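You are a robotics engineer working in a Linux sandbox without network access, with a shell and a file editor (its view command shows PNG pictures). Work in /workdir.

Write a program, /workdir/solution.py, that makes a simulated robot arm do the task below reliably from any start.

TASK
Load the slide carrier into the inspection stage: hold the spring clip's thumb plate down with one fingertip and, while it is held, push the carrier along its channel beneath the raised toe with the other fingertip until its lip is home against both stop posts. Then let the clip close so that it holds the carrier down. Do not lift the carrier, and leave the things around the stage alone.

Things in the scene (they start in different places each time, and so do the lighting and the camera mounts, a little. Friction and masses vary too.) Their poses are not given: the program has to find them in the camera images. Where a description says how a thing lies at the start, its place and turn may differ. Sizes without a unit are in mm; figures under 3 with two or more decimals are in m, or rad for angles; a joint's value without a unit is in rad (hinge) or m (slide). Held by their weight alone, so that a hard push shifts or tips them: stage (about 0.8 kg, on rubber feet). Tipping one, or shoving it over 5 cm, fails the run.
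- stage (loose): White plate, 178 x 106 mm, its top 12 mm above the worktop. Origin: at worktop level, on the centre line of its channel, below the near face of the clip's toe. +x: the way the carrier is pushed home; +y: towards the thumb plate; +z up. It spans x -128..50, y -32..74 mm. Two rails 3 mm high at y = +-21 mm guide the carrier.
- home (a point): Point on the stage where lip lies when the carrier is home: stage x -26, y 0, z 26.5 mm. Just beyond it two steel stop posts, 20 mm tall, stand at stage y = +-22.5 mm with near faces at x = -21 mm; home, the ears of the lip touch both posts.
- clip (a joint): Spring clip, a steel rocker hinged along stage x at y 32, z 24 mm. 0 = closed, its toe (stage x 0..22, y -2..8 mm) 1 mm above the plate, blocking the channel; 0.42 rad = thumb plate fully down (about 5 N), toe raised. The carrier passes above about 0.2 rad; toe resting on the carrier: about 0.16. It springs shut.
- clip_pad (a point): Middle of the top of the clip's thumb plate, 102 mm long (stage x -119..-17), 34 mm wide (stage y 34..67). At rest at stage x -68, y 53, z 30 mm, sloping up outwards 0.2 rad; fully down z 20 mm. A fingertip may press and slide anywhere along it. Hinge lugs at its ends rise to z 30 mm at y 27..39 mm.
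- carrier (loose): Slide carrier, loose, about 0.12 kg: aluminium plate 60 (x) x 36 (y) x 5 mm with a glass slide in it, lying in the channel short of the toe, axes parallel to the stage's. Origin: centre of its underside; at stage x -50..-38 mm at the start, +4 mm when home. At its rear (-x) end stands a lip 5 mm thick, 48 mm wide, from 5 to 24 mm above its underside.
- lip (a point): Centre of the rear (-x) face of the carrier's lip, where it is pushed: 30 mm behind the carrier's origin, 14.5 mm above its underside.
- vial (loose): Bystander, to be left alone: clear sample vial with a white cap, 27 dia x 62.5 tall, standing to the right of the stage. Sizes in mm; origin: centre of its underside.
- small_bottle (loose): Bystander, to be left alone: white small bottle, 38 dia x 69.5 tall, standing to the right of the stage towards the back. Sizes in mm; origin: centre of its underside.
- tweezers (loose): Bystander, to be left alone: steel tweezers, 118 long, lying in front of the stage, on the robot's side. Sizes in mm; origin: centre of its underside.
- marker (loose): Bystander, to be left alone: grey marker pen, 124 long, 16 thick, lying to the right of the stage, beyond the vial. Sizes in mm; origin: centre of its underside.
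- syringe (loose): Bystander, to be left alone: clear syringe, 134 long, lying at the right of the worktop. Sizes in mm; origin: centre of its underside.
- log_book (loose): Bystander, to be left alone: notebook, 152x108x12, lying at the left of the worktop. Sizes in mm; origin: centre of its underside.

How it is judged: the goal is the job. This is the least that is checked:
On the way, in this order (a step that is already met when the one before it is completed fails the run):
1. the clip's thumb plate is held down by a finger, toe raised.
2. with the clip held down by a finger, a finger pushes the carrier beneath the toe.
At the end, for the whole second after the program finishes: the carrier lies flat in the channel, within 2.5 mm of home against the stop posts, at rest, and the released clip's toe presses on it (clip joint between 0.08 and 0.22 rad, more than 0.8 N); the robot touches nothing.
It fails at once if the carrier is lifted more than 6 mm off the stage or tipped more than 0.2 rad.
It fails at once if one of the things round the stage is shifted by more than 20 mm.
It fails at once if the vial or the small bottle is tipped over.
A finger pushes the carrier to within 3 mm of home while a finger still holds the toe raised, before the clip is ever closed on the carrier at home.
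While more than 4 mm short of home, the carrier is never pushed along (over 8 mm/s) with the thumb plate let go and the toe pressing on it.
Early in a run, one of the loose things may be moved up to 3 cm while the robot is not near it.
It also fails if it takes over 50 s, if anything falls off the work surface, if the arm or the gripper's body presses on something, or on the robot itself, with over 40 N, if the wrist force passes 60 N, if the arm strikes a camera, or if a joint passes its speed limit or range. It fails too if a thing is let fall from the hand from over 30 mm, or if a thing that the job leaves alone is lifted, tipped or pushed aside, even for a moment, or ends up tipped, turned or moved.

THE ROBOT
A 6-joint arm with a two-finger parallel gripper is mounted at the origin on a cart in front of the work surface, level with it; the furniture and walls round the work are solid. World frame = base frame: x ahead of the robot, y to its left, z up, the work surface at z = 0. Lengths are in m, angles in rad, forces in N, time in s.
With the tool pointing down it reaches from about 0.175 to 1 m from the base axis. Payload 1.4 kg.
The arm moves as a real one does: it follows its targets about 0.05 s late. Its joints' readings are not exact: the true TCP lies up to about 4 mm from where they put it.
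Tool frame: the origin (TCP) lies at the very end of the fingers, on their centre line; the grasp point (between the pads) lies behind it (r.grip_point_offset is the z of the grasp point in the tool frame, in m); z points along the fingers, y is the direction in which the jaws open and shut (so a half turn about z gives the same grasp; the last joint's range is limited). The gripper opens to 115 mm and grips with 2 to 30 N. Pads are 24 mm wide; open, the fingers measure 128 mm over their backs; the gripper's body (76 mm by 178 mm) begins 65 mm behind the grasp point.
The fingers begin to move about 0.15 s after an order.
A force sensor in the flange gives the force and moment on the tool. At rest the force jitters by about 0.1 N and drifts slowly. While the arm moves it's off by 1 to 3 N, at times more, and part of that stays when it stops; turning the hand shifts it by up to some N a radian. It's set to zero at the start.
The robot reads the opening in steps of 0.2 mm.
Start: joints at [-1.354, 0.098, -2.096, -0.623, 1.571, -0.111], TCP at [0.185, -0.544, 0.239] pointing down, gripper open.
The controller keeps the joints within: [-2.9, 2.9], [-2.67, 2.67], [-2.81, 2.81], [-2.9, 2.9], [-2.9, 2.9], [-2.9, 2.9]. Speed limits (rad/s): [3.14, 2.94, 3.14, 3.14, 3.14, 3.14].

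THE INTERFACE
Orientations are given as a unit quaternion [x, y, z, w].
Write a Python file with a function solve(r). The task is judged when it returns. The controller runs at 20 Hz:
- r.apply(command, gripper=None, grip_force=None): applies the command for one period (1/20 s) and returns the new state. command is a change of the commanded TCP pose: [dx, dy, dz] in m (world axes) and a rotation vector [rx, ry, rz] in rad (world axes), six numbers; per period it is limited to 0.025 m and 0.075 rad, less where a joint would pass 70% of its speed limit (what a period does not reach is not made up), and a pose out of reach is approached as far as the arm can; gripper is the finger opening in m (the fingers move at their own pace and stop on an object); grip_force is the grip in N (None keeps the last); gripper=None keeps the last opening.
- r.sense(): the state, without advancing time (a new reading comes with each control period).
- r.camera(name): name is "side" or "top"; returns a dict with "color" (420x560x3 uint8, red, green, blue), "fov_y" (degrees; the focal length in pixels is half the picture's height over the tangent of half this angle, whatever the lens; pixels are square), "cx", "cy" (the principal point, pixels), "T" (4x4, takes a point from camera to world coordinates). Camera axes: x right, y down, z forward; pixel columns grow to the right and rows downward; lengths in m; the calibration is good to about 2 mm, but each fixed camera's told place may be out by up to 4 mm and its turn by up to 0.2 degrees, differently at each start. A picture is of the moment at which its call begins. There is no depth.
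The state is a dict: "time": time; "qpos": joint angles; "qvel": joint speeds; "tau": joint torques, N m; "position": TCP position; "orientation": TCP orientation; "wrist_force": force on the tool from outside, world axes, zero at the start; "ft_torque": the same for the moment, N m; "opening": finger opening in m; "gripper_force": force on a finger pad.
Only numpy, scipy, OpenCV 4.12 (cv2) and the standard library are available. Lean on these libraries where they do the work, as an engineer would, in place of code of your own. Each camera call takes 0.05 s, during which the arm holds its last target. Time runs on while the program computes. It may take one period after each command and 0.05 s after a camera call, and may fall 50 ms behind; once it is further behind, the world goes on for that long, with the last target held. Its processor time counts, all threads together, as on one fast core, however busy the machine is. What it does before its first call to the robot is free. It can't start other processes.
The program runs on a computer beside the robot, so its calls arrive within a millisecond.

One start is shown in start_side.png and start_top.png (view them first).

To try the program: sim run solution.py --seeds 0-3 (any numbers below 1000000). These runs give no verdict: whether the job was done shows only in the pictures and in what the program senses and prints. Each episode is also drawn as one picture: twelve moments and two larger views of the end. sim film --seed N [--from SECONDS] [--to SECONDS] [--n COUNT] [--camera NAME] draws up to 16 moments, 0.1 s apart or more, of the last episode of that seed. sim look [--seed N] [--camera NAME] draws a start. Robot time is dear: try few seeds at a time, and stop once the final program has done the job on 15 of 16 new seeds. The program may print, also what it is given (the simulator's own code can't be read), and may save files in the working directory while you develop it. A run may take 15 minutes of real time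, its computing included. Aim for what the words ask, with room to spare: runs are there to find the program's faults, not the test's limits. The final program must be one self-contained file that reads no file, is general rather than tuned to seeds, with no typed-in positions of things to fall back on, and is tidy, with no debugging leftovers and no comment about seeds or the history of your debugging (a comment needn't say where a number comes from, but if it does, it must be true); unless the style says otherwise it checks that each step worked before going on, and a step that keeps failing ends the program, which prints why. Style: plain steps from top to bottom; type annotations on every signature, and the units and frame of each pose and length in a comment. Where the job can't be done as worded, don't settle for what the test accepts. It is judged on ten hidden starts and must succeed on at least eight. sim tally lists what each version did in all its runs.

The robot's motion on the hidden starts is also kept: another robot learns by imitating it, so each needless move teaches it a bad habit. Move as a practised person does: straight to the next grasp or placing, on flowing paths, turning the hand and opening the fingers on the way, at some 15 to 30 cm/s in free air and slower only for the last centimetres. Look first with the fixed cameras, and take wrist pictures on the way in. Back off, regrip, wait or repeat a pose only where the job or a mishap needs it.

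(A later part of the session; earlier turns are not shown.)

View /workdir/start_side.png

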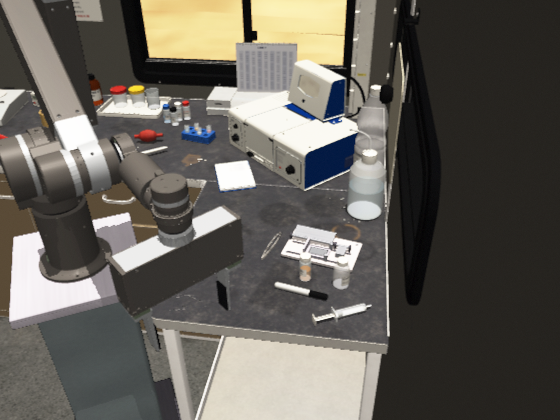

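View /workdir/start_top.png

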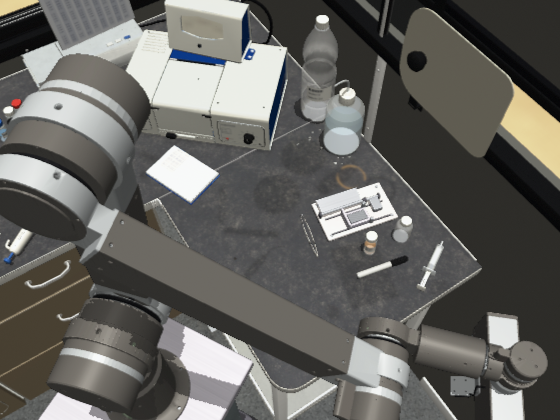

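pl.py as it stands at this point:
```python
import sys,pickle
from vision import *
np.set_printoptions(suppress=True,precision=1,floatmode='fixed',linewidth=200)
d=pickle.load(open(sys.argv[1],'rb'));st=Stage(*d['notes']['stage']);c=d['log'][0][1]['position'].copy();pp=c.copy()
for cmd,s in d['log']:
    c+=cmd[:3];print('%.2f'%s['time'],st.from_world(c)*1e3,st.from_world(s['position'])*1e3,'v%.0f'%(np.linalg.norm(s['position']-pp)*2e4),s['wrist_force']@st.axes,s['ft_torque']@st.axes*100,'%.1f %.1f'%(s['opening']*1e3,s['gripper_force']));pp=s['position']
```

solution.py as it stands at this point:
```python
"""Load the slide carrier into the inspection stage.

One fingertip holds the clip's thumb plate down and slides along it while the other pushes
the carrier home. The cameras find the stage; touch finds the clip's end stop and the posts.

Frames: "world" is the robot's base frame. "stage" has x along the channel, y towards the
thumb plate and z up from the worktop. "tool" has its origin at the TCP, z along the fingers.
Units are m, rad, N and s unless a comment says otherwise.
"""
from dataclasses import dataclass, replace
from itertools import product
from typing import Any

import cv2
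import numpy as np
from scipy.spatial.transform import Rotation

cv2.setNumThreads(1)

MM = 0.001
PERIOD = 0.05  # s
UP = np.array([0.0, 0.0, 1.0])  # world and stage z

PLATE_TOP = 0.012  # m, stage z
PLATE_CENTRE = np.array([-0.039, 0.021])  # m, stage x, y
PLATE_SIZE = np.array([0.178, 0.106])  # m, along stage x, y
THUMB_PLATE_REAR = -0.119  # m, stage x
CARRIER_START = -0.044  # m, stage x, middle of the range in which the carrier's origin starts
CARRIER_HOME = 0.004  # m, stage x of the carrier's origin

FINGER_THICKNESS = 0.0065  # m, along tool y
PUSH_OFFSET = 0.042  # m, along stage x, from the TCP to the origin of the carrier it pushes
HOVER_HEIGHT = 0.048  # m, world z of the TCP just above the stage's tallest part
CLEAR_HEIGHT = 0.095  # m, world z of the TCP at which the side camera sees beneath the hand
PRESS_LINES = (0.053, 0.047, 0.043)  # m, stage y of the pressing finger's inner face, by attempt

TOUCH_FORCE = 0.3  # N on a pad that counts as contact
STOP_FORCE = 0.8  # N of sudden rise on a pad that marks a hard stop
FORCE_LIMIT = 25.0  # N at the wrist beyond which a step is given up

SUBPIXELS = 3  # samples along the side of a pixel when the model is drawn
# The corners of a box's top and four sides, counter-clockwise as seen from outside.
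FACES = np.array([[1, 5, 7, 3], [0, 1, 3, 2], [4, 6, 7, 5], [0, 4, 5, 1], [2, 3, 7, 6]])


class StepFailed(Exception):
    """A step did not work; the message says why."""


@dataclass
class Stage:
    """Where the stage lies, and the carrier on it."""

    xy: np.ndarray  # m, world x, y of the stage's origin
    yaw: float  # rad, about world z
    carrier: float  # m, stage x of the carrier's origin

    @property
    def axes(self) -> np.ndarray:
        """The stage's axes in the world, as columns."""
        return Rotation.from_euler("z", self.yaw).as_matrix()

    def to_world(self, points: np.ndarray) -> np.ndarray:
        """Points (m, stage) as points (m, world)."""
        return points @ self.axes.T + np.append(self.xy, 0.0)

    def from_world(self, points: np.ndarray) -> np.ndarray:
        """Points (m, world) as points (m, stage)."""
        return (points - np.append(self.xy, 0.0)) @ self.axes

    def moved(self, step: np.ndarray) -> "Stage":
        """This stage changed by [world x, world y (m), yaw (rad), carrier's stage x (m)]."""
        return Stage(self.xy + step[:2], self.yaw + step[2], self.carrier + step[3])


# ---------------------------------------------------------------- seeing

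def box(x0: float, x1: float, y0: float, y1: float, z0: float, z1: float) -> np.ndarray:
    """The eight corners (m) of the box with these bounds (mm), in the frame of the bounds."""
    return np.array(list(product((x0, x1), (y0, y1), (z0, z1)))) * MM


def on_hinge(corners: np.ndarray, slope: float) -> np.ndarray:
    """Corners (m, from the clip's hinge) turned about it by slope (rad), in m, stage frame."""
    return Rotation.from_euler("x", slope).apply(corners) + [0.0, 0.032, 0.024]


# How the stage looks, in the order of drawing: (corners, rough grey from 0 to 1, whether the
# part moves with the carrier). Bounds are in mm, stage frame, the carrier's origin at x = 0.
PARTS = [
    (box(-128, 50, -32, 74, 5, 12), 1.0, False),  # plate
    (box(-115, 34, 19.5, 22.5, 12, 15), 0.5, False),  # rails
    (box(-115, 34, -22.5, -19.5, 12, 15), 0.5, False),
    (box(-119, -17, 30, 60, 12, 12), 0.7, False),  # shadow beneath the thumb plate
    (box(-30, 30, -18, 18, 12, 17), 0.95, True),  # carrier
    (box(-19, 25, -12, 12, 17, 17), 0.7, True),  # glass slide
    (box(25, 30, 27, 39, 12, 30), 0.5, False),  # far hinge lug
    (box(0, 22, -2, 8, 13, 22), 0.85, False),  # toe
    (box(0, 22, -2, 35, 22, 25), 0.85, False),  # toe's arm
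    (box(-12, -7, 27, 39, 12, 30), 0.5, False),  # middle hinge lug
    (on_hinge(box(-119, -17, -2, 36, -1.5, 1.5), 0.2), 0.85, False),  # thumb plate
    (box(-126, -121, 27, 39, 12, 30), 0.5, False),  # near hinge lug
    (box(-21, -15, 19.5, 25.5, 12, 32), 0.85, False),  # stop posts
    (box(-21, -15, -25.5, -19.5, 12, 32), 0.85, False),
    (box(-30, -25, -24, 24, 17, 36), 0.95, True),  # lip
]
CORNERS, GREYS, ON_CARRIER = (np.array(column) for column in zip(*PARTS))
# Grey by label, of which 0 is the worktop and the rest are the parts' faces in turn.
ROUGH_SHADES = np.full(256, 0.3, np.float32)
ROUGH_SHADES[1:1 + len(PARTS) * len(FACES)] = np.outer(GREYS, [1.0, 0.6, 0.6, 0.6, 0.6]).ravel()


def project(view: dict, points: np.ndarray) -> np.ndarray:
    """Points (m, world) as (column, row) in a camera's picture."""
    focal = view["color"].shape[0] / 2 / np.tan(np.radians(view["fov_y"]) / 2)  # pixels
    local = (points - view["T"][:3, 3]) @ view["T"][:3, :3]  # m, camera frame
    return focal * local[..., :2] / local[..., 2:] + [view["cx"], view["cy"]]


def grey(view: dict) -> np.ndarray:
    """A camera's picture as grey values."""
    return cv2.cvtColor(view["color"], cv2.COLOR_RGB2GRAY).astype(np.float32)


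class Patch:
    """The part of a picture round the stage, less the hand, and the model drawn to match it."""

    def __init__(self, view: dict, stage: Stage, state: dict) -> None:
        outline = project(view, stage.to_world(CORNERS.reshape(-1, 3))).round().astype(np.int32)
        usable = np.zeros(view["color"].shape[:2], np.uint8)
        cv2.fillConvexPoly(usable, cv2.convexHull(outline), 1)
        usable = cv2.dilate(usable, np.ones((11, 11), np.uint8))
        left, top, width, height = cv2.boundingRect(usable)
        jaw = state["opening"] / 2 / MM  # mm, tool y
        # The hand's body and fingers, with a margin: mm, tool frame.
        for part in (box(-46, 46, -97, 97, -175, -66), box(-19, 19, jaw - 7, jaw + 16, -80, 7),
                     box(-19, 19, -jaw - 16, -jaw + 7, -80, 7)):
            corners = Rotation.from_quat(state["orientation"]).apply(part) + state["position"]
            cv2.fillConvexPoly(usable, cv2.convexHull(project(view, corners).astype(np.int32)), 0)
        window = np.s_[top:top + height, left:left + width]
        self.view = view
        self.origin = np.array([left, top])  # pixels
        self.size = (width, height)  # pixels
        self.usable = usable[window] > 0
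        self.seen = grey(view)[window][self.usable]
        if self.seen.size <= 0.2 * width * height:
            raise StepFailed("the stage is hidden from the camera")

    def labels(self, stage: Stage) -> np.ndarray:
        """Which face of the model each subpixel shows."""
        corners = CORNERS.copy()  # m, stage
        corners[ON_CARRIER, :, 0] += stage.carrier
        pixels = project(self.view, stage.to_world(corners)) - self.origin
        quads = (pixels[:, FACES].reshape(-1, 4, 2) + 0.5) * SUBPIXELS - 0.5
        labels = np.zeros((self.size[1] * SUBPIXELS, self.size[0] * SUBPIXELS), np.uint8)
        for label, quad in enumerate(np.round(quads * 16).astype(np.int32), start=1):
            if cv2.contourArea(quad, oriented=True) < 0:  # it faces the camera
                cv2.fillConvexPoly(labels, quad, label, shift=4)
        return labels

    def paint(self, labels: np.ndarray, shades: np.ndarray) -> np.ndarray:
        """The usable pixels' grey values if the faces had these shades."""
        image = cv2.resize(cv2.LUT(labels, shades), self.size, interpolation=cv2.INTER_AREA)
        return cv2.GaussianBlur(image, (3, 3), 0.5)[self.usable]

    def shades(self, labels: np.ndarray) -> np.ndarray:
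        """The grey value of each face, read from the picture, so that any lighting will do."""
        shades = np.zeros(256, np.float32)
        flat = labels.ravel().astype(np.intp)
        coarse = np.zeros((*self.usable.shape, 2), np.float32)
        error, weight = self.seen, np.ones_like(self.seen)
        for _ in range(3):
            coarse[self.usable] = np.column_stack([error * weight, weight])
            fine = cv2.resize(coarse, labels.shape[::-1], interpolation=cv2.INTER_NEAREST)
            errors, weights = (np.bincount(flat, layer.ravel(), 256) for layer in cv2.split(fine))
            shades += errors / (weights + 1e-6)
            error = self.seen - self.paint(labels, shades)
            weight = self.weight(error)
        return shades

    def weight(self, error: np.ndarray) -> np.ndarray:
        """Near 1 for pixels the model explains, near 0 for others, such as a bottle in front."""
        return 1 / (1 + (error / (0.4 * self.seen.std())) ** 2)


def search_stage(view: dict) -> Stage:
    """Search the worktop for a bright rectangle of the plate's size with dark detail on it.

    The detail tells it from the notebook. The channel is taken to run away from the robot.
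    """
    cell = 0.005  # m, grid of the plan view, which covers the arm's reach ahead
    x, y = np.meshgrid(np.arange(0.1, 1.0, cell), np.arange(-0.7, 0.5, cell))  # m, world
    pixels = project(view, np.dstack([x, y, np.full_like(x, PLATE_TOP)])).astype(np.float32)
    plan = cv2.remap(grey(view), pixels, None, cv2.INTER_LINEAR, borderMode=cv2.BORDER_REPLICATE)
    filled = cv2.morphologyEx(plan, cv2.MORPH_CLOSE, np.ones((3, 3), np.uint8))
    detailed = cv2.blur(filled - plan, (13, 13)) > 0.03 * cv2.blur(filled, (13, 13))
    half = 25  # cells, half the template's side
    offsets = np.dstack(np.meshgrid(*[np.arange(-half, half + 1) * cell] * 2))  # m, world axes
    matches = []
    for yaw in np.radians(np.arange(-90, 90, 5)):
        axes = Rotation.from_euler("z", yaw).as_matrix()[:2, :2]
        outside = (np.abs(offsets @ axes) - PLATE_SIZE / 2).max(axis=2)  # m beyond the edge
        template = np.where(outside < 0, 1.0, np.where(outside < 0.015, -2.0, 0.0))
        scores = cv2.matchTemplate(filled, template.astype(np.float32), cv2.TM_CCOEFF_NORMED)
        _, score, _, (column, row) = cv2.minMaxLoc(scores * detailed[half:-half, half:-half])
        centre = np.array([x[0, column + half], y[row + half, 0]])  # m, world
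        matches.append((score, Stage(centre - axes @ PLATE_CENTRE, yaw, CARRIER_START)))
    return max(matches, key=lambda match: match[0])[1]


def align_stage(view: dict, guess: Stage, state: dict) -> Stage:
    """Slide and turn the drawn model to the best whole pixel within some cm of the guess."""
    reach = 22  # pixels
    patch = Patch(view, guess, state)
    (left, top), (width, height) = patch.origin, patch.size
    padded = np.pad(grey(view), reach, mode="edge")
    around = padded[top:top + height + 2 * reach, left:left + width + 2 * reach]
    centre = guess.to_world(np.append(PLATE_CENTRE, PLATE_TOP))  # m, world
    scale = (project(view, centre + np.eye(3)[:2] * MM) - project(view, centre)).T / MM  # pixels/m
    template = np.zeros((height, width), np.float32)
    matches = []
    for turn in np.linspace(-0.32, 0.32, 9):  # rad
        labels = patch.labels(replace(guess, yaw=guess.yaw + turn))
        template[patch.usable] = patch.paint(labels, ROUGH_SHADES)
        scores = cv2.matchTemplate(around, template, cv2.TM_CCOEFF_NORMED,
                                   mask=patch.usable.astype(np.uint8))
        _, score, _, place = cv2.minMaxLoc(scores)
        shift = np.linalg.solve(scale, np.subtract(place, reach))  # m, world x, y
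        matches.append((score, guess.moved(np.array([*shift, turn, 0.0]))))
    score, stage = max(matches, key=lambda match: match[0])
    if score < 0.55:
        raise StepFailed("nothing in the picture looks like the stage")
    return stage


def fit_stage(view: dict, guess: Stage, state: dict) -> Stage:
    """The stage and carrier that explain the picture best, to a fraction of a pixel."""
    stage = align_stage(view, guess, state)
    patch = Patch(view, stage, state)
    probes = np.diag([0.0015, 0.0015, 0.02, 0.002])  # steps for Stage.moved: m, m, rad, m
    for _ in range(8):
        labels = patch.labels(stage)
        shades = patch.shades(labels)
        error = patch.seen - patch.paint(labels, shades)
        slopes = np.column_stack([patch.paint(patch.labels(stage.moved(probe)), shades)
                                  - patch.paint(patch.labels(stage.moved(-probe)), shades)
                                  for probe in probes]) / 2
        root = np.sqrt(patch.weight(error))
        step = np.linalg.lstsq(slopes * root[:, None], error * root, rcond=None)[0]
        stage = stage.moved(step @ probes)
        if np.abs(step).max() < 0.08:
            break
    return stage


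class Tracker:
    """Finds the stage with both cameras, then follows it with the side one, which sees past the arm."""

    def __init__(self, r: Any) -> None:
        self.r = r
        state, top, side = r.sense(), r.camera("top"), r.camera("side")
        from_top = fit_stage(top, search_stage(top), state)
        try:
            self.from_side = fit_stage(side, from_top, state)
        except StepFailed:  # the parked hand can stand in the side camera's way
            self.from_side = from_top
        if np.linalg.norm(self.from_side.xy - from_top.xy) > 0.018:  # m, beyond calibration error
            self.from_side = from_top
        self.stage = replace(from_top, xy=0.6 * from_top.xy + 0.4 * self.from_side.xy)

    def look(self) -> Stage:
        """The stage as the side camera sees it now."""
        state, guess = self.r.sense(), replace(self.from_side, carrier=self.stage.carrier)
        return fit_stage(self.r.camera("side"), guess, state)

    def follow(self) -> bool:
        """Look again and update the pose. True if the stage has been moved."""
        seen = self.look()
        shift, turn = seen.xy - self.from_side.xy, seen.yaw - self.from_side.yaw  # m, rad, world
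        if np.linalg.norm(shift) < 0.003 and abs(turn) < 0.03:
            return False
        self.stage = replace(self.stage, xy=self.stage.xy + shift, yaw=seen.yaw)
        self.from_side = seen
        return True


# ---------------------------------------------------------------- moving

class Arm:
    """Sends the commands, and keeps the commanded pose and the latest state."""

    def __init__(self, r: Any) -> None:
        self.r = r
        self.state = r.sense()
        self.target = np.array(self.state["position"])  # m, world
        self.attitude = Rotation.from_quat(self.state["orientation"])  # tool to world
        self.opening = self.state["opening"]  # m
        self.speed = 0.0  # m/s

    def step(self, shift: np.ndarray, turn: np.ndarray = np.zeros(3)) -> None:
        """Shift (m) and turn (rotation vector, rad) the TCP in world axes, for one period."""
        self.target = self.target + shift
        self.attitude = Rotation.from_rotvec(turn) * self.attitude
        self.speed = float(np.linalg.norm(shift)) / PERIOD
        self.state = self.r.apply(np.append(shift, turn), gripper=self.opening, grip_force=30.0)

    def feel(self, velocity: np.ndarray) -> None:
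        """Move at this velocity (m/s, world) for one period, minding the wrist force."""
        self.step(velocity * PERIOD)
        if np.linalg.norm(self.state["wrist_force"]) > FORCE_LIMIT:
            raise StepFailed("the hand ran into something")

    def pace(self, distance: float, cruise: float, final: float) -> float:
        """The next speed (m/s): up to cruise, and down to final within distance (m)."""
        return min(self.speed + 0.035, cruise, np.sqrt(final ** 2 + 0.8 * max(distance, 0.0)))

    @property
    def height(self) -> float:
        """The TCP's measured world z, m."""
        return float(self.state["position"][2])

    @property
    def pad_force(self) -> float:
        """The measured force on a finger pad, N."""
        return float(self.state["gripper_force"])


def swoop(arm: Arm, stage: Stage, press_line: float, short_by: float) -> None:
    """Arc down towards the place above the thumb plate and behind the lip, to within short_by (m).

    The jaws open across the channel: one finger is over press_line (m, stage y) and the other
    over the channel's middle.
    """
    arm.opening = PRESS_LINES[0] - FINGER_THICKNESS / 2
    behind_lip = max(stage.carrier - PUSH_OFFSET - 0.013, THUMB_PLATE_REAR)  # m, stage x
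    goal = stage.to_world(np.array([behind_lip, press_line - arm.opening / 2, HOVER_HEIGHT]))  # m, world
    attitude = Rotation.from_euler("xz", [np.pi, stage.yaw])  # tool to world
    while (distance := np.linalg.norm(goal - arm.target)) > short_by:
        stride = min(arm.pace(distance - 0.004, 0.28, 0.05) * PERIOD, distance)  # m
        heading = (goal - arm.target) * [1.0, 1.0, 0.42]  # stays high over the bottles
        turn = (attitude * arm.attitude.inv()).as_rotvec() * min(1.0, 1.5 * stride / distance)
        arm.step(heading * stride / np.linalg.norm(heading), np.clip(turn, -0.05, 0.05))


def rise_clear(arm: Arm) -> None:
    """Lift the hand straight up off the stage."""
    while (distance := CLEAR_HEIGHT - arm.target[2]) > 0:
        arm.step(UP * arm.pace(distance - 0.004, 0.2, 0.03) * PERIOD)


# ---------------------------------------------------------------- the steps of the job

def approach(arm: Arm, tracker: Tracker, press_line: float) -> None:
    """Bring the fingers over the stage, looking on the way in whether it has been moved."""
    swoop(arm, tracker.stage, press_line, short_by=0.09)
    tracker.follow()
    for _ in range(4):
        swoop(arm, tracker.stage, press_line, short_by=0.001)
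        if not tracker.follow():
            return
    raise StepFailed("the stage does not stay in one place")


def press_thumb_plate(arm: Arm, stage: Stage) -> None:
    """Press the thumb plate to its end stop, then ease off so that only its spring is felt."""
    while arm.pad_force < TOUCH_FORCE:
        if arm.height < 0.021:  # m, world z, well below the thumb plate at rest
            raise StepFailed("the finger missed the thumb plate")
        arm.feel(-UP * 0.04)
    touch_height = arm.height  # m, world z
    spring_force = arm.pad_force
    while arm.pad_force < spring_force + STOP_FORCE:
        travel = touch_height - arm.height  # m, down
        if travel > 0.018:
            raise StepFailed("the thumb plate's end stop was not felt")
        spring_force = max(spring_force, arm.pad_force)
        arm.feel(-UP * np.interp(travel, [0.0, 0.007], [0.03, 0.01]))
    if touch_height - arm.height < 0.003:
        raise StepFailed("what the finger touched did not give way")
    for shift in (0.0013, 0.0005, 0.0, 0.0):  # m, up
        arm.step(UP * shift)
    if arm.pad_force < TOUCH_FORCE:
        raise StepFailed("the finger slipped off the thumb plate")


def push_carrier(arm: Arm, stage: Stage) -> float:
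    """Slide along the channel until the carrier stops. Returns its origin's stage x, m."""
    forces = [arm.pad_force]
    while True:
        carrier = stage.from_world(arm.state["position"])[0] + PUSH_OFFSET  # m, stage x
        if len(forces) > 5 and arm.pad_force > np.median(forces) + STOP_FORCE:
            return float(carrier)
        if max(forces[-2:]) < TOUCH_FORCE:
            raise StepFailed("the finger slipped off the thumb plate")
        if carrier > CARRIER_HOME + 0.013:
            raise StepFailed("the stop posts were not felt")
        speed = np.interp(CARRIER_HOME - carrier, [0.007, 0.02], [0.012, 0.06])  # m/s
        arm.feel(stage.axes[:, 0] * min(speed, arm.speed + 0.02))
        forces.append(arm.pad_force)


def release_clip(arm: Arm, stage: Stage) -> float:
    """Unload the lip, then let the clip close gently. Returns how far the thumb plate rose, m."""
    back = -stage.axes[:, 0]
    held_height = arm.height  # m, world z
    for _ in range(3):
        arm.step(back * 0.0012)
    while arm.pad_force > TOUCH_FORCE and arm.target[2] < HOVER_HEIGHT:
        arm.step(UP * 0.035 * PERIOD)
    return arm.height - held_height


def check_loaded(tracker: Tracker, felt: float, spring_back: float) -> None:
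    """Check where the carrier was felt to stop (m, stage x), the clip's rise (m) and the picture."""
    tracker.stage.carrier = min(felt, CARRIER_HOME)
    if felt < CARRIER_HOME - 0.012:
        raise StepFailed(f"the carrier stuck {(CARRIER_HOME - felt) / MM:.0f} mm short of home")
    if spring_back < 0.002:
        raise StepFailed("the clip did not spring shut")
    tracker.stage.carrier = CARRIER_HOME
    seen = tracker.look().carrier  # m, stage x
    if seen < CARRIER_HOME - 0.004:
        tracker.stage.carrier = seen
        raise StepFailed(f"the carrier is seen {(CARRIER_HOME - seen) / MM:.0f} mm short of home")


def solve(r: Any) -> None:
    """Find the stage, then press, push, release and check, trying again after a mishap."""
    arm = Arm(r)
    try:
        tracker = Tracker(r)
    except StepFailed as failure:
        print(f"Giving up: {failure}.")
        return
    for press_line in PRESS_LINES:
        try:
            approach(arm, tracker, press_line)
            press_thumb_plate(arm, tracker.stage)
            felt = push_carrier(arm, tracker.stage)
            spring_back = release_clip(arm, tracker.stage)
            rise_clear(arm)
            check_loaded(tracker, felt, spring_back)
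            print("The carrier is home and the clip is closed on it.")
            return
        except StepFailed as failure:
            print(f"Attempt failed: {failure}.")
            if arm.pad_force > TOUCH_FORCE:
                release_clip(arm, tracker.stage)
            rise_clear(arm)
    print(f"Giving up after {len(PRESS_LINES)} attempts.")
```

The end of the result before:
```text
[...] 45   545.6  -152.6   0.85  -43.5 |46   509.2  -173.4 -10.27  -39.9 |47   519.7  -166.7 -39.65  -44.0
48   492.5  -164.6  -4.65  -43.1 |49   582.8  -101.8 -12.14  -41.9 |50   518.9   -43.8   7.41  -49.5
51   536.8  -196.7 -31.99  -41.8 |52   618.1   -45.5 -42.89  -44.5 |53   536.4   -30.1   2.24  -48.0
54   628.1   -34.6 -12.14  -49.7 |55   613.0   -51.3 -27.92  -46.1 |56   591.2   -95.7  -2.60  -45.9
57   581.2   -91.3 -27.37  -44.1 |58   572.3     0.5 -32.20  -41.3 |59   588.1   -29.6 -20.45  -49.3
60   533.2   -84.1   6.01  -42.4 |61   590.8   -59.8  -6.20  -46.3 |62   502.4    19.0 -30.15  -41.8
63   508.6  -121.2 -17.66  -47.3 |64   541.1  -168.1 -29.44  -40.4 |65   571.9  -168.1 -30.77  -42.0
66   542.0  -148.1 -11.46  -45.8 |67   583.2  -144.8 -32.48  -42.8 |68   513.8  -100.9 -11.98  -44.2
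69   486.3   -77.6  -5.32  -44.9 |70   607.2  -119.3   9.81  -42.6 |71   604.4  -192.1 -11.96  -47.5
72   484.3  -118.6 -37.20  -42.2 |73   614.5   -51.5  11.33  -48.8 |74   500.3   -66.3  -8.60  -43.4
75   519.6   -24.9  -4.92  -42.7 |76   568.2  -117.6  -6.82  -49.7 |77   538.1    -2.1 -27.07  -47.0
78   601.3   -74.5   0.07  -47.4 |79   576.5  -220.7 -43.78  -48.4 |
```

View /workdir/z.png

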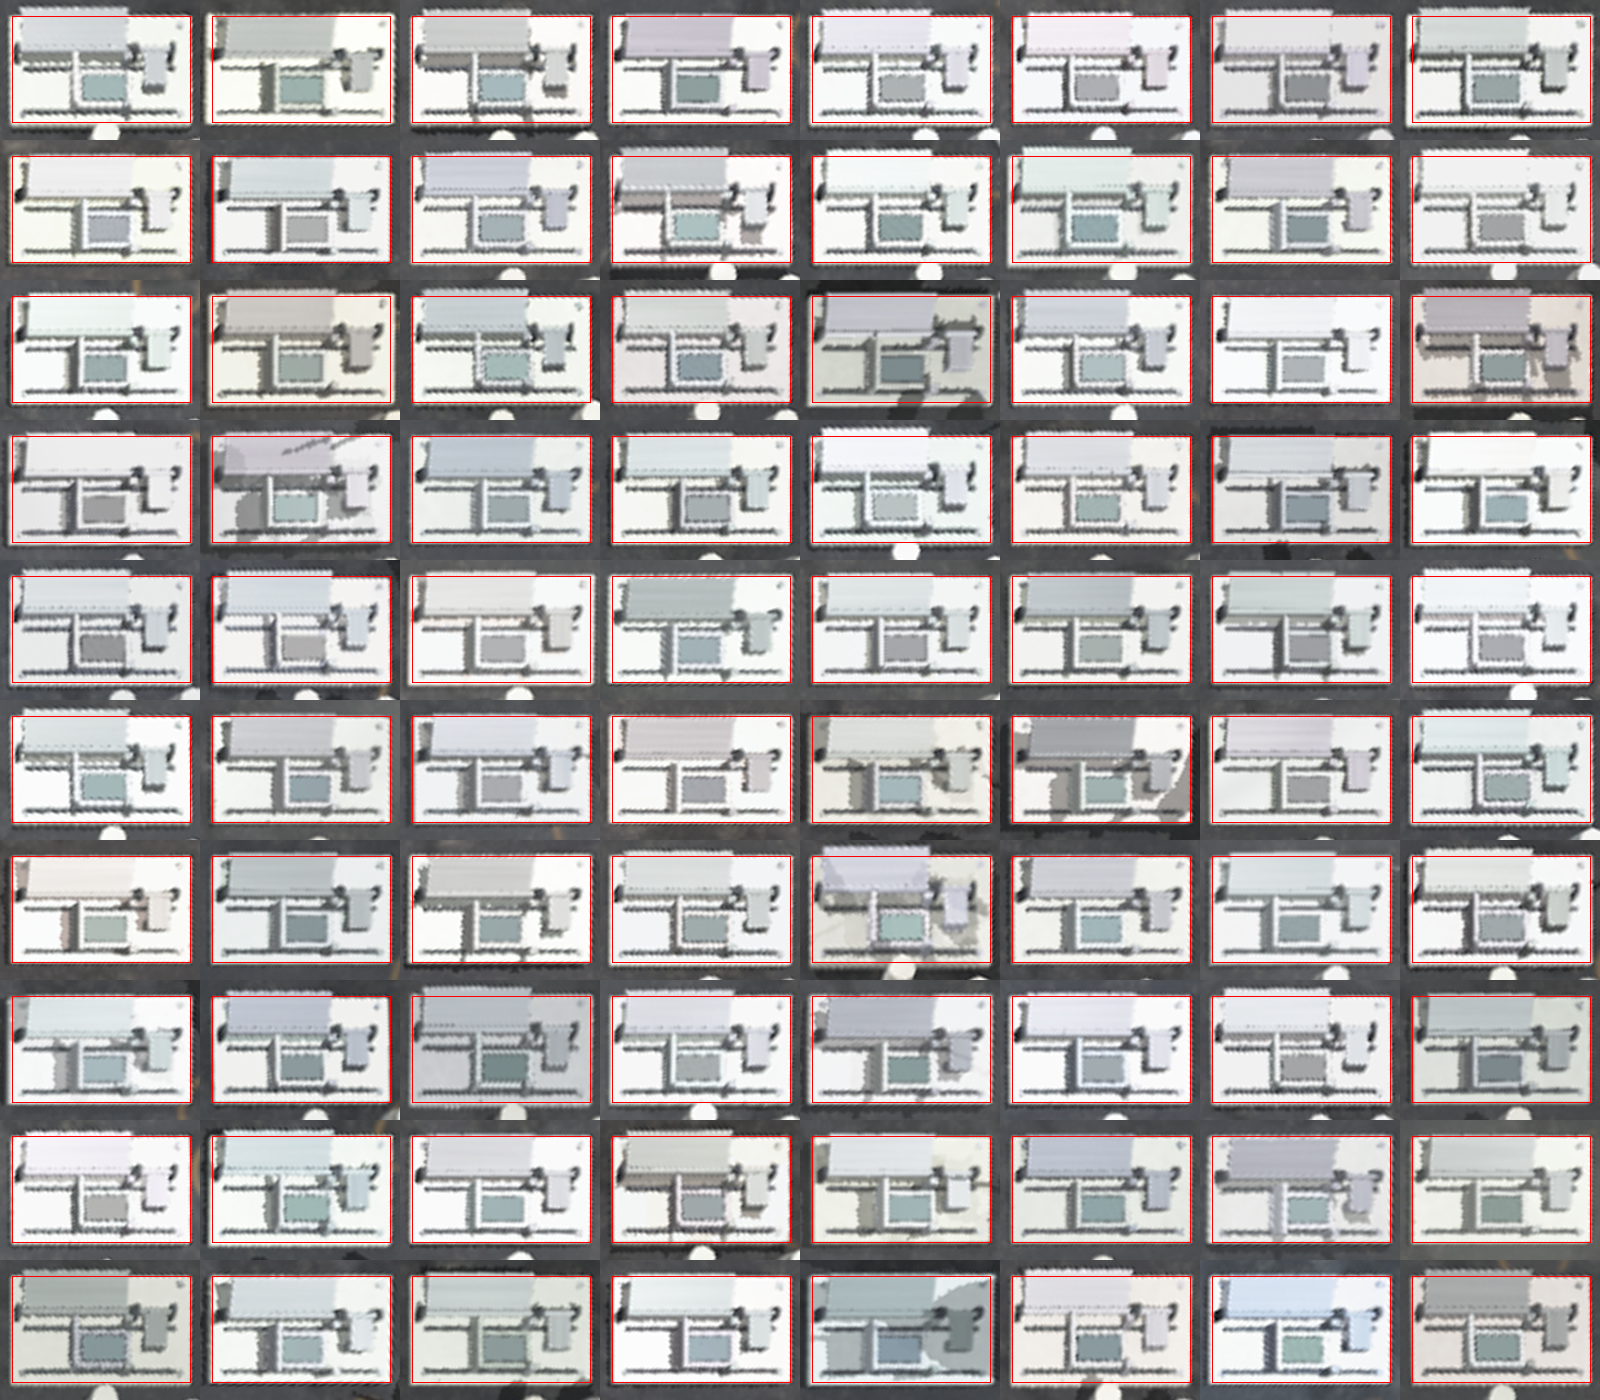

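```bash
cd /workdir; sed -i 's/np.linalg.norm(shift) < 0.003 and abs(turn) < 0.03/np.linalg.norm(shift) < 0.0045 and abs(turn) < 0.04/' solution.py
cat > summ.py <<'E'
import sys,pickle,re
from solution import *
txt=open(sys.argv[1]).read();ims=[]
for seed,n in re.findall(r'seed (\d+): .*?log (\S+)',txt,re.S):
    d=pickle.load(open(n,'rb'));st=Stage(*d['notes']['stage']);L=[s for _,s in d['log']]
    P=st.from_world(np.array([s['position'] for s in L]))*1e3;G=np.array([s['gripper_force'] for s in L]);c=np.where(G>.3)[0];a,b=c[0],c[-1]
    mid=[i for i in c if -80<P[i,0]<-50];pr=[i for i in c if P[i,0]<P[a,0]+1];j=[i for i in pr[2:] if G[i]>G[i-1]+.25][0]
    print(seed,'touch z %.1f stop z %.1f slide z %.1f..%.1f pad %.1f..%.1f release z %.1f endx %.1f padpeak %.1f/%.1f'%(P[a,2],P[j,2],P[mid,2].min(),P[mid,2].max(),G[mid].min(),G[mid].max(),P[b,2],P[c,0].max(),G[pr].max(),G[mid[-1]:].max()))
    o=''
    for k,(nm,v,s) in enumerate(d['pics']):
        try:q=fit_stage(v,replace(st,carrier=.004) if s['time']>L[b]['time'] else st,s)
        except StepFailed as e:o+=' FAIL';continue
        o+=' | %.1fs %.1f %.1f %.1f° c%.1f'%(s['time'],*st.from_world(np.r_[q.xy,0])[:2]*1e3,np.degrees(q.yaw-st.yaw),q.carrier*1e3)
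    print('   ',o)
    for k in(1,-2,-1):
        v=d['pics'][k][1];cc=project(v,st.to_world(np.array([-.04,-.01,.03])))
        ims.append(cv2.resize(cv2.getRectSubPix(v['color'],(106,86),tuple(np.round(cc)+.5))[...,::-1],None,fx=3,fy=3,interpolation=cv2.INTER_CUBIC));cv2.putText(ims[-1],seed,(3,20),0,.7,(0,255,255),2)
while len(ims)%6:ims.append(ims[0]*0)
cv2.imwrite('z.png',np.vstack([np.hstack(ims[i:i+6]) for i in range(0,len(ims),6)]))
E
cat solution.py wrap.py > dev.py; sim run dev.py --seeds 1-4 | tee o.txt; python3 summ.py o.txt; python3 pl.py $(grep -o 'runs/.*' o.txt | head -1) | tail -n +36
```

View /workdir/z.png

```text
seed 1: ran (8.47 s, 0.17 s of it while the program computed)
  peaks (forces smoothed over 0.04 s; joint_speed as a share of its limit): {'wrist_N': 12.06, 'joint_speed': 0.22}
  printed:
    The carrier is home and the clip is closed on it.
    log runs/10486234.pkl
seed 2: ran (8.77 s, 0.12 s of it while the program computed)
  peaks (forces smoothed over 0.04 s; joint_speed as a share of its limit): {'wrist_N': 17.22, 'joint_speed': 0.21}
  printed:
    The carrier is home and the clip is closed on it.
    log runs/12034370.pkl
seed 3: ran (11.41 s, 0.21 s of it while the program computed)
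  peaks (forces smoothed over 0.04 s; joint_speed as a share of its limit): {'wrist_N': 14.11, 'joint_speed': 0.2}
  printed:
    Attempt failed: the carrier stuck 54 mm short of home.
    The carrier is home and the clip is closed on it.
    log runs/10486067.pkl
seed 4: ran (8.67 s, 0.12 s of it while the program computed)
  peaks (forces smoothed over 0.04 s; joint_speed as a share of its limit): {'wrist_N': 12.17, 'joint_speed': 0.19}
  printed:
    The carrier is home and the clip is closed on it.
    log runs/10308240.pkl
seed 1 drawn, picture: /workdir/pics/film_11_1.png
seed 2 drawn, picture: /workdir/pics/film_11_2.png
seed 3 drawn, picture: /workdir/pics/film_11_3.png
seed 4 drawn, picture: /workdir/pics/film_11_4.png
4 run
1 touch z 30.7 stop z 20.0 slide z 21.3..21.5 pad 2.2..2.3 release z 26.9 endx -37.2 padpeak 6.4/4.8
     | 0.0s -1.6 3.3 -0.1° c-46.2 | 0.1s 2.4 -5.8 -0.3° c-46.5 | 2.1s 2.6 -5.6 -0.2° c-46.8 | 2.8s 3.3 -5.4 -0.4° c-47.5 | 7.1s 2.6 -5.9 -0.1° c3.6
2 touch z 31.5 stop z 19.1 slide z 20.2..20.4 pad 1.8..1.9 release z 25.8 endx -37.4 padpeak 5.0/6.5
     | 0.0s 2.3 -1.1 0.0° c-43.2 | 0.1s -3.6 2.4 0.1° c-42.0 | 2.4s -3.5 2.5 0.2° c-42.1 | 3.0s -3.5 2.3 0.1° c-43.0 | 7.4s -3.6 2.3 0.1° c5.0
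3 touch z 30.7 stop z 20.6 slide z 22.9..22.9 pad 3.4..3.5 release z 27.0 endx -38.5 padpeak 7.1/5.0
     | 0.0s -0.7 0.6 -0.0° c-49.0 | 0.1s 1.4 -1.1 0.0° c-49.8 | 2.1s 2.1 -0.7 -0.1° c-50.4 | 2.8s 1.2 -0.8 -0.4° c-50.1 | 5.6s 1.3 -0.7 -0.1° c-48.6 | 6.2s 1.3 -0.7 -0.8° c-48.8 | 10.0s 1.9 -1.2 -0.3° c3.0
4 touch z 30.7 stop z 21.0 slide z 21.9..22.0 pad 2.6..2.8 release z 25.7 endx -34.5 padpeak 6.0/4.8
     | 0.0s -1.3 -0.5 0.0° c-42.7 | 0.1s 2.3 1.0 0.1° c-43.0 | 2.3s 2.3 1.1 -0.1° c-43.3 | 3.0s 2.6 1.3 0.2° c-43.6 | 7.3s 2.7 1.1 0.2° c3.4
1.88 [-168.8  -56.4  147.9] [-176.2  -65.7  154.4] v280 [3.3 6.1 1.7] [ 4.9 -2.5 11.0] 49.7 0.0
1.93 [-160.6  -46.2  142.8] [-167.9  -55.5  149.7] v280 [3.8 5.4 0.9] [ 3.9 -3.0 11.4] 49.7 0.0
1.98 [-152.5  -36.2  137.4] [-159.7  -45.4  144.6] v280 [2.7 6.1 0.6] [ 4.7 -1.5 10.3] 49.7 0.0
2.02 [-144.6  -26.2  131.6] [-151.6  -35.3  139.3] v280 [ 2.7  5.7 -0.2] [ 4.1 -2.7 10.4] 49.7 0.0
2.08 [-136.8  -16.5  125.3] [-143.7  -25.3  133.4] v280 [3.6 5.8 0.1] [ 4.3 -2.9 10.8] 49.7 0.0
2.12 [-129.3   -7.1  118.5] [-136.2  -15.4  126.8] v281 [2.2 7.2 0.5] [ 3.7 -3.6 10.2] 49.7 0.0
2.17 [-129.3   -7.1  118.5] [-130.4   -6.8  119.9] v250 [ 6.0  9.4 -1.0] [ 20.6 -16.1  11.1] 49.7 0.0
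2.23 [-122.5    1.3  111.4] [-128.8   -2.7  114.9] v132 [ 3.2  5.7 -0.3] [-3.0  7.4 12.1] 49.7 0.0
2.27 [-116.6    8.7  104.1] [-123.1    2.0  112.0] v160 [3.1 5.7 1.7] [ 0.2  0.2 10.1] 49.7 0.0
2.33 [-111.6   14.9   96.5] [-116.1    8.1  107.1] v209 [3.0 6.2 1.4] [ 4.0 -4.2 11.3] 49.7 0.0
2.38 [-107.6   19.9   88.8] [-110.7   14.3   99.6] v223 [3.2 7.3 1.4] [ 7.3 -4.9 11.5] 49.7 0.0
2.42 [-104.6   23.6   81.1] [-106.9   19.7   91.0] v216 [2.7 6.1 0.4] [ 7.3 -5.5 11.2] 49.7 0.0
2.48 [-102.7   26.0   73.6] [-104.4   23.6   82.3] v198 [ 3.1  6.6 -0.4] [ 8.0 -4.5 12.0] 49.7 0.0
2.52 [-101.6   27.4   66.8] [-102.9   26.2   74.1] v176 [2.7 7.5 0.8] [ 7.1 -4.4 11.5] 49.7 0.0
2.58 [-101.2   27.9   60.8] [-102.3   27.7   66.6] v153 [ 3.1  7.7 -0.4] [ 7.5 -3.4 12.4] 49.7 0.0
2.62 [-101.1   28.1   55.9] [-102.3   28.3   60.1] v129 [2.9 7.3 0.4] [ 5.3 -3.8 11.6] 49.7 0.0
2.67 [-101.0   28.1   52.2] [-102.6   28.4   54.9] v104 [3.1 6.3 0.1] [ 5.5 -2.1 11.5] 49.7 0.0
2.73 [-101.0   28.1   49.6] [-102.7   28.5   51.1] v77 [ 2.4  6.1 -0.5] [ 5.1 -1.8 12.3] 49.7 0.0
2.77 [-101.0   28.1   48.0] [-102.6   28.5   48.7] v48 [2.1 6.7 0.1] [ 4.7 -1.9 11.5] 49.7 0.0
2.83 [-101.0   28.1   48.0] [-102.3   28.3   47.7] v22 [ 2.7  6.8 -0.3] [ 4.8 -2.7 12.0] 49.7 0.0
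2.88 [-101.0   28.1   46.0] [-101.8   28.0   47.9] v13 [ 2.4  7.2 -0.1] [ 5.0 -2.3 12.4] 49.7 0.0
2.92 [-101.0   28.1   44.0] [-100.6   27.3   48.4] v30 [1.8 6.7 0.5] [ 4.5 -1.9 12.2] 49.7 0.0
2.98 [-101.0   28.1   42.0] [-99.7  26.8  47.7] v25 [1.7 6.7 0.5] [ 4.1 -2.9 12.7] 49.7 0.0
3.02 [-101.0   28.1   40.0] [-99.7  26.8  45.6] v43 [2.9 6.0 1.1] [ 3.0 -3.8 12.1] 49.7 0.0
3.08 [-101.0   28.1   38.0] [-100.1   27.0   42.8] v57 [2.3 6.5 0.5] [ 4.7 -3.3 11.7] 49.7 0.0
3.12 [-101.0   28.1   36.0] [-100.5   27.2   39.9] v58 [2.7 6.5 0.5] [ 3.7 -2.6 12.6] 49.7 0.0
3.17 [-101.0   28.1   34.0] [-100.9   27.4   37.2] v54 [2.9 6.3 0.3] [ 4.1 -2.9 10.4] 49.7 0.0
3.23 [-101.0   28.1   32.0] [-101.1   27.4   34.8] v48 [3.4 6.5 0.0] [ 3.9 -2.8 11.8] 49.7 0.0
3.27 [-101.0   28.1   30.0] [-101.2   27.4   32.7] v43 [ 3.1  6.5 -0.1] [ 4.7 -2.5 12.7] 49.7 0.0
3.33 [-101.0   28.1   28.0] [-101.1   27.5   30.7] v40 [1.1 8.6 2.8] [44.9 19.8 15.4] 49.7 1.0
3.38 [-101.0   28.1   26.5] [-101.1   27.7   28.8] v39 [1.6 9.4 2.9] [59.6  9.1 14.2] 49.7 1.2
3.42 [-101.0   28.1   25.3] [-101.1   27.8   27.1] v34 [ 3.1 10.3  3.2] [73.1 -6.2 12.0] 49.7 1.4
3.48 [-101.0   28.1   24.3] [-101.1   27.9   25.8] v25 [ 3.2 10.2  3.6] [82.0 -4.5 12.5] 49.7 1.6
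3.52 [-101.0   28.1   23.5] [-101.1   27.8   24.9] v18 [ 2.6 10.6  3.4] [83.3  3.4 13.1] 49.7 1.7
3.58 [-101.0   28.1   22.8] [-101.1   27.8   24.3] v13 [ 2.9 10.6  3.3] [87.6  9.2 14.9] 49.7 1.8
3.62 [-101.0   28.1   22.2] [-101.1   27.8   23.8] v10 [ 2.6 10.9  3.0] [93.9 11.9 14.5] 49.7 1.8
3.67 [-101.0   28.1   21.7] [-101.1   27.7   23.4] v8 [ 2.0 11.1  3.3] [98.9 13.8 14.2] 49.7 1.9
3.73 [-101.0   28.1   21.2] [-101.1   27.7   23.0] v8 [ 2.3 11.6  2.9] [101.2  17.3  15.3] 49.7 1.9
3.77 [-101.0   28.1   20.7] [-101.0   27.6   22.5] v9 [ 1.9 11.9  3.0] [103.8  19.6  16.1] 49.7 2.0
3.83 [-101.0   28.1   20.2] [-101.0   27.6   22.0] v10 [ 1.7 12.0  2.5] [103.9  22.3  17.9] 49.7 2.0
3.88 [-101.0   28.1   19.7] [-101.0   27.5   21.5] v10 [ 1.5 12.2  3.0] [102.7  21.6  16.0] 49.7 2.1
3.92 [-101.0   28.1   19.2] [-101.0   27.5   21.0] v11 [ 1.4 11.3  3.6] [99.0 23.7 15.9] 49.7 2.1
3.98 [-101.0   28.1   18.7] [-101.0   27.4   20.5] v11 [ 0.9 11.3  3.6] [95.1 24.7 16.3] 49.7 2.2
4.03 [-101.0   28.1   18.2] [-101.0   27.4   20.0] v10 [-1.7 11.8  7.7] [119.5  62.3  21.3] 49.7 4.3
4.08 [-101.0   28.1   19.5] [-101.0   27.4   19.7] v6 [-2.2 12.4 11.1] [139.8  88.9  25.9] 49.7 6.4
4.12 [-101.0   28.1   20.0] [-101.0   27.4   20.0] v6 [-1.0 11.6  6.6] [117.1  61.6  22.9] 49.7 3.9
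4.17 [-101.0   28.1   20.0] [-101.0   27.4   20.5] v10 [ 0.6 11.5  3.4] [103.5  37.0  17.5] 49.7 2.1
4.22 [-101.0   28.1   20.0] [-100.9   27.3   20.9] v8 [ 0.1 11.3  2.9] [103.1  47.3  19.9] 49.7 2.1
4.28 [-100.0   28.1   20.0] [-100.9   27.3   20.9] v0 [ 0.1 11.4  2.9] [102.4  43.8  18.3] 49.7 2.1
4.33 [-98.0  28.1  20.0] [-100.7   27.2   20.8] v5 [-1.8 10.5  3.3] [84.5 71.5 22.4] 49.7 2.1
4.38 [-95.0  28.1  20.0] [-99.4  26.9  20.8] v26 [-2.4  8.5  3.9] [48.4 85.2 23.4] 49.7 2.1
4.42 [-92.0  28.1  20.0] [-96.6  26.6  21.0] v58 [-2.6  6.8  4.3] [42.7 83.3 23.7] 49.7 2.1
4.47 [-89.0  28.1  20.0] [-92.9  26.2  21.2] v74 [-2.3  7.4  4.2] [42.3 82.4 23.2] 49.7 2.1
4.53 [-86.0  28.1  20.0] [-89.1  26.0  21.5] v76 [-1.0  7.7  3.9] [36.7 83.1 24.4] 49.7 2.1
4.58 [-83.0  28.1  20.0] [-85.6  25.9  21.5] v70 [-0.9  7.2  4.8] [32.8 81.0 25.0] 49.7 2.1
4.62 [-80.0  28.1  20.0] [-82.4  26.1  21.5] v64 [-1.9  6.5  5.0] [26.2 87.3 21.5] 49.7 2.3
4.67 [-77.0  28.1  20.0] [-79.4  26.3  21.5] v61 [-2.5  6.4  4.4] [22.9 86.8 23.6] 49.7 2.3
4.72 [-74.0  28.1  20.0] [-76.5  26.6  21.4] v59 [-2.2  7.0  4.6] [23.5 87.0 23.6] 49.7 2.3
4.78 [-71.0  28.1  20.0] [-73.5  26.8  21.3] v59 [-2.2  7.2  5.2] [24.9 85.4 23.7] 49.7 2.3
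4.83 [-68.0  28.1  20.0] [-70.5  27.0  21.3] v60 [-1.9  7.5  4.5] [24.9 83.9 22.2] 49.7 2.2
4.88 [-65.0  28.1  20.0] [-67.5  27.0  21.3] v60 [-1.8  6.5  4.8] [20.1 83.1 21.4] 49.7 2.2
4.92 [-62.0  28.1  20.0] [-64.5  27.1  21.3] v61 [-2.7  6.7  3.6] [22.1 85.0 21.5] 49.7 2.2
4.97 [-59.0  28.1  20.0] [-61.5  27.2  21.3] v61 [-2.4  6.1  4.3] [21.1 85.3 21.8] 49.7 2.2
5.03 [-56.0  28.1  20.0] [-58.4  27.2  21.3] v60 [-2.2  6.6  4.2] [22.5 84.0 23.0] 49.7 2.2
5.08 [-53.0  28.1  20.0] [-55.4  27.2  21.3] v60 [-2.7  7.0  3.9] [22.6 85.0 22.1] 49.7 2.2
5.12 [-50.5  28.1  20.0] [-52.4  27.3  21.3] v60 [-1.5  6.9  4.7] [24.0 82.1 21.9] 49.7 2.2
5.17 [-48.5  28.1  20.0] [-49.8  27.3  21.3] v54 [-2.1  7.2  4.2] [28.8 80.2 23.2] 49.7 2.1
5.22 [-47.1  28.1  20.0] [-47.7  27.3  21.3] v42 [-1.4  7.9  4.1] [29.7 80.2 23.2] 49.7 2.1
5.28 [-46.0  28.1  20.0] [-46.2  27.3  21.3] v28 [-1.4  7.2  4.2] [25.0 82.0 22.6] 49.7 2.2
5.33 [-45.1  28.1  20.0] [-45.4  27.3  21.3] v18 [-2.3  7.0  4.7] [19.4 83.0 23.7] 49.7 2.2
5.38 [-44.5  28.1  20.0] [-44.8  27.3  21.3] v11 [-2.3  6.7  4.0] [17.7 83.2 21.9] 49.7 2.2
5.42 [-43.9  28.1  20.0] [-44.4  27.4  21.2] v9 [-2.3  6.5  4.3] [16.5 83.7 22.2] 49.7 2.2
5.47 [-43.3  28.1  20.0] [-43.9  27.4  21.2] v9 [-2.6  6.6  4.3] [18.1 83.8 20.5] 49.7 2.2
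5.53 [-42.7  28.1  20.0] [-43.4  27.4  21.2] v10 [-2.0  6.6  4.5] [20.3 83.3 21.9] 49.7 2.2
5.58 [-42.1  28.1  20.0] [-42.8  27.4  21.3] v12 [-2.2  6.7  4.2] [22.2 83.5 22.4] 49.7 2.2
5.62 [-41.5  28.1  20.0] [-42.1  27.4  21.3] v13 [-2.8  7.2  4.1] [24.5 83.2 21.5] 49.7 2.2
5.67 [-40.9  28.1  20.0] [-41.5  27.4  21.3] v13 [-2.3  7.4  4.1] [25.6 82.6 22.8] 49.7 2.2
5.72 [-40.3  28.1  20.0] [-40.8  27.4  21.3] v13 [-2.6  7.1  4.2] [23.9 82.4 21.8] 49.7 2.2
5.78 [-39.7  28.1  20.0] [-40.2  27.4  21.3] v13 [-2.7  7.2  4.3] [24.7 82.4 21.5] 49.7 2.2
5.83 [-39.1  28.1  20.0] [-39.6  27.4  21.3] v12 [-2.4  6.3  4.3] [23.1 82.9 21.1] 49.7 2.2
5.88 [-38.5  28.1  20.0] [-38.9  27.4  21.3] v12 [-2.8  6.5  4.0] [23.8 83.5 21.9] 49.7 2.2
5.92 [-37.9  28.1  20.0] [-38.3  27.4  21.3] v12 [-2.8  7.3  3.7] [24.0 82.6 22.1] 49.7 2.2
5.97 [-37.3  28.1  20.0] [-37.7  27.4  21.3] v12 [-3.3  7.1  4.0] [24.5 83.3 21.1] 49.7 2.2
6.03 [-36.7  28.1  20.0] [-37.4  27.3  21.1] v7 [-8.2  8.5  8.4] [ 39.6 174.8   9.5] 49.7 4.8
6.08 [-37.9  28.1  20.0] [-37.2  27.3  21.1] v5 [-6.6  8.0  9.2] [ 31.1 150.5   8.9] 49.7 4.5
6.12 [-39.1  28.1  20.0] [-37.3  27.3  21.2] v2 [-1.4  6.5  5.4] [ 8.8 63.0 10.5] 49.7 2.9
6.17 [-40.3  28.1  20.0] [-37.4  27.4  21.4] v6 [2.4 6.1 4.1] [  8.6 -16.7   9.4] 49.7 1.9
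6.22 [-40.3  28.1  21.8] [-37.6  27.4  22.0] v11 [6.1 7.0 3.8] [ 14.6 -78.0  -0.2] 49.7 1.9
6.28 [-40.3  28.1  23.5] [-38.0  27.5  23.0] v23 [5.5 6.9 3.4] [ 18.3 -67.9   2.0] 49.7 1.7
6.33 [-40.3  28.1  25.3] [-38.4  27.7  24.7] v35 [5.1 7.0 2.2] [ 14.3 -58.5   3.5] 49.7 1.5
6.38 [-40.3  28.1  27.0] [-38.7  27.6  26.9] v44 [4.3 6.9 1.9] [ 12.1 -46.9   4.3] 49.7 1.2
6.42 [-40.3  28.1  28.8] [-39.5  27.6  28.7] v39 [ 3.1  7.3 -0.0] [ 4.6 -0.6 12.7] 49.7 0.0
6.47 [-40.3  28.1  32.3] [-40.5  27.9  30.2] v37 [ 3.6  6.3 -1.2] [ 5.1 -0.3 12.5] 49.7 0.0
6.53 [-40.3  28.1  37.5] [-41.4  28.1  32.6] v52 [ 3.3  5.9 -0.9] [ 4.9 -1.4 11.5] 49.7 0.0
6.58 [-40.3  28.1  44.5] [-42.1  28.4  36.8] v86 [ 2.3  7.3 -0.8] [ 5.5 -0.6 11.9] 49.7 0.0
6.62 [-40.3  28.1  53.3] [-42.5  28.5  43.4] v131 [ 3.3  6.5 -0.9] [ 4.8 -2.4 11.1] 49.7 0.0
6.67 [-40.3  28.1  62.1] [-42.4  28.4  52.1] v174 [ 1.8  5.9 -0.8] [ 5.1 -2.1 11.8] 49.7 0.0
6.72 [-40.3  28.1  69.8] [-41.8  28.1  62.1] v202 [2.5 5.2 0.3] [ 4.4 -0.8 11.5] 49.7 0.0
6.78 [-40.3  28.1  76.5] [-41.0  27.7  71.9] v196 [ 2.4  7.1 -0.0] [ 4.0 -2.7 12.0] 49.7 0.0
6.83 [-40.3  28.1  82.1] [-40.6  27.5  79.9] v161 [ 2.3  7.2 -0.4] [ 4.9 -1.7 12.3] 49.7 0.0
6.88 [-40.3  28.1  86.6] [-40.5  27.4  86.1] v123 [3.3 6.5 0.3] [ 4.0 -2.6 11.6] 49.7 0.0
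6.92 [-40.3  28.1  89.9] [-40.4  27.4  90.5] v90 [2.7 6.9 0.0] [ 4.7 -2.3 12.3] 49.7 0.0
6.97 [-40.3  28.1  92.0] [-40.3  27.4  93.5] v60 [2.7 6.9 0.7] [ 4.8 -2.5 12.4] 49.7 0.0
7.03 [-40.3  28.1  93.5] [-40.3  27.3  95.1] v32 [3.0 6.3 0.5] [ 4.1 -3.1 10.3] 49.7 0.0
7.08 [-40.3  28.1  95.0] [-40.5  27.4  95.6] v11 [3.0 6.1 0.2] [ 4.0 -2.4 10.7] 49.7 0.0
7.12 [-40.3  28.1  95.0] [-40.8  27.6  95.7] v7 [2.7 6.3 0.3] [ 4.8 -1.9 11.6] 49.7 0.0
```

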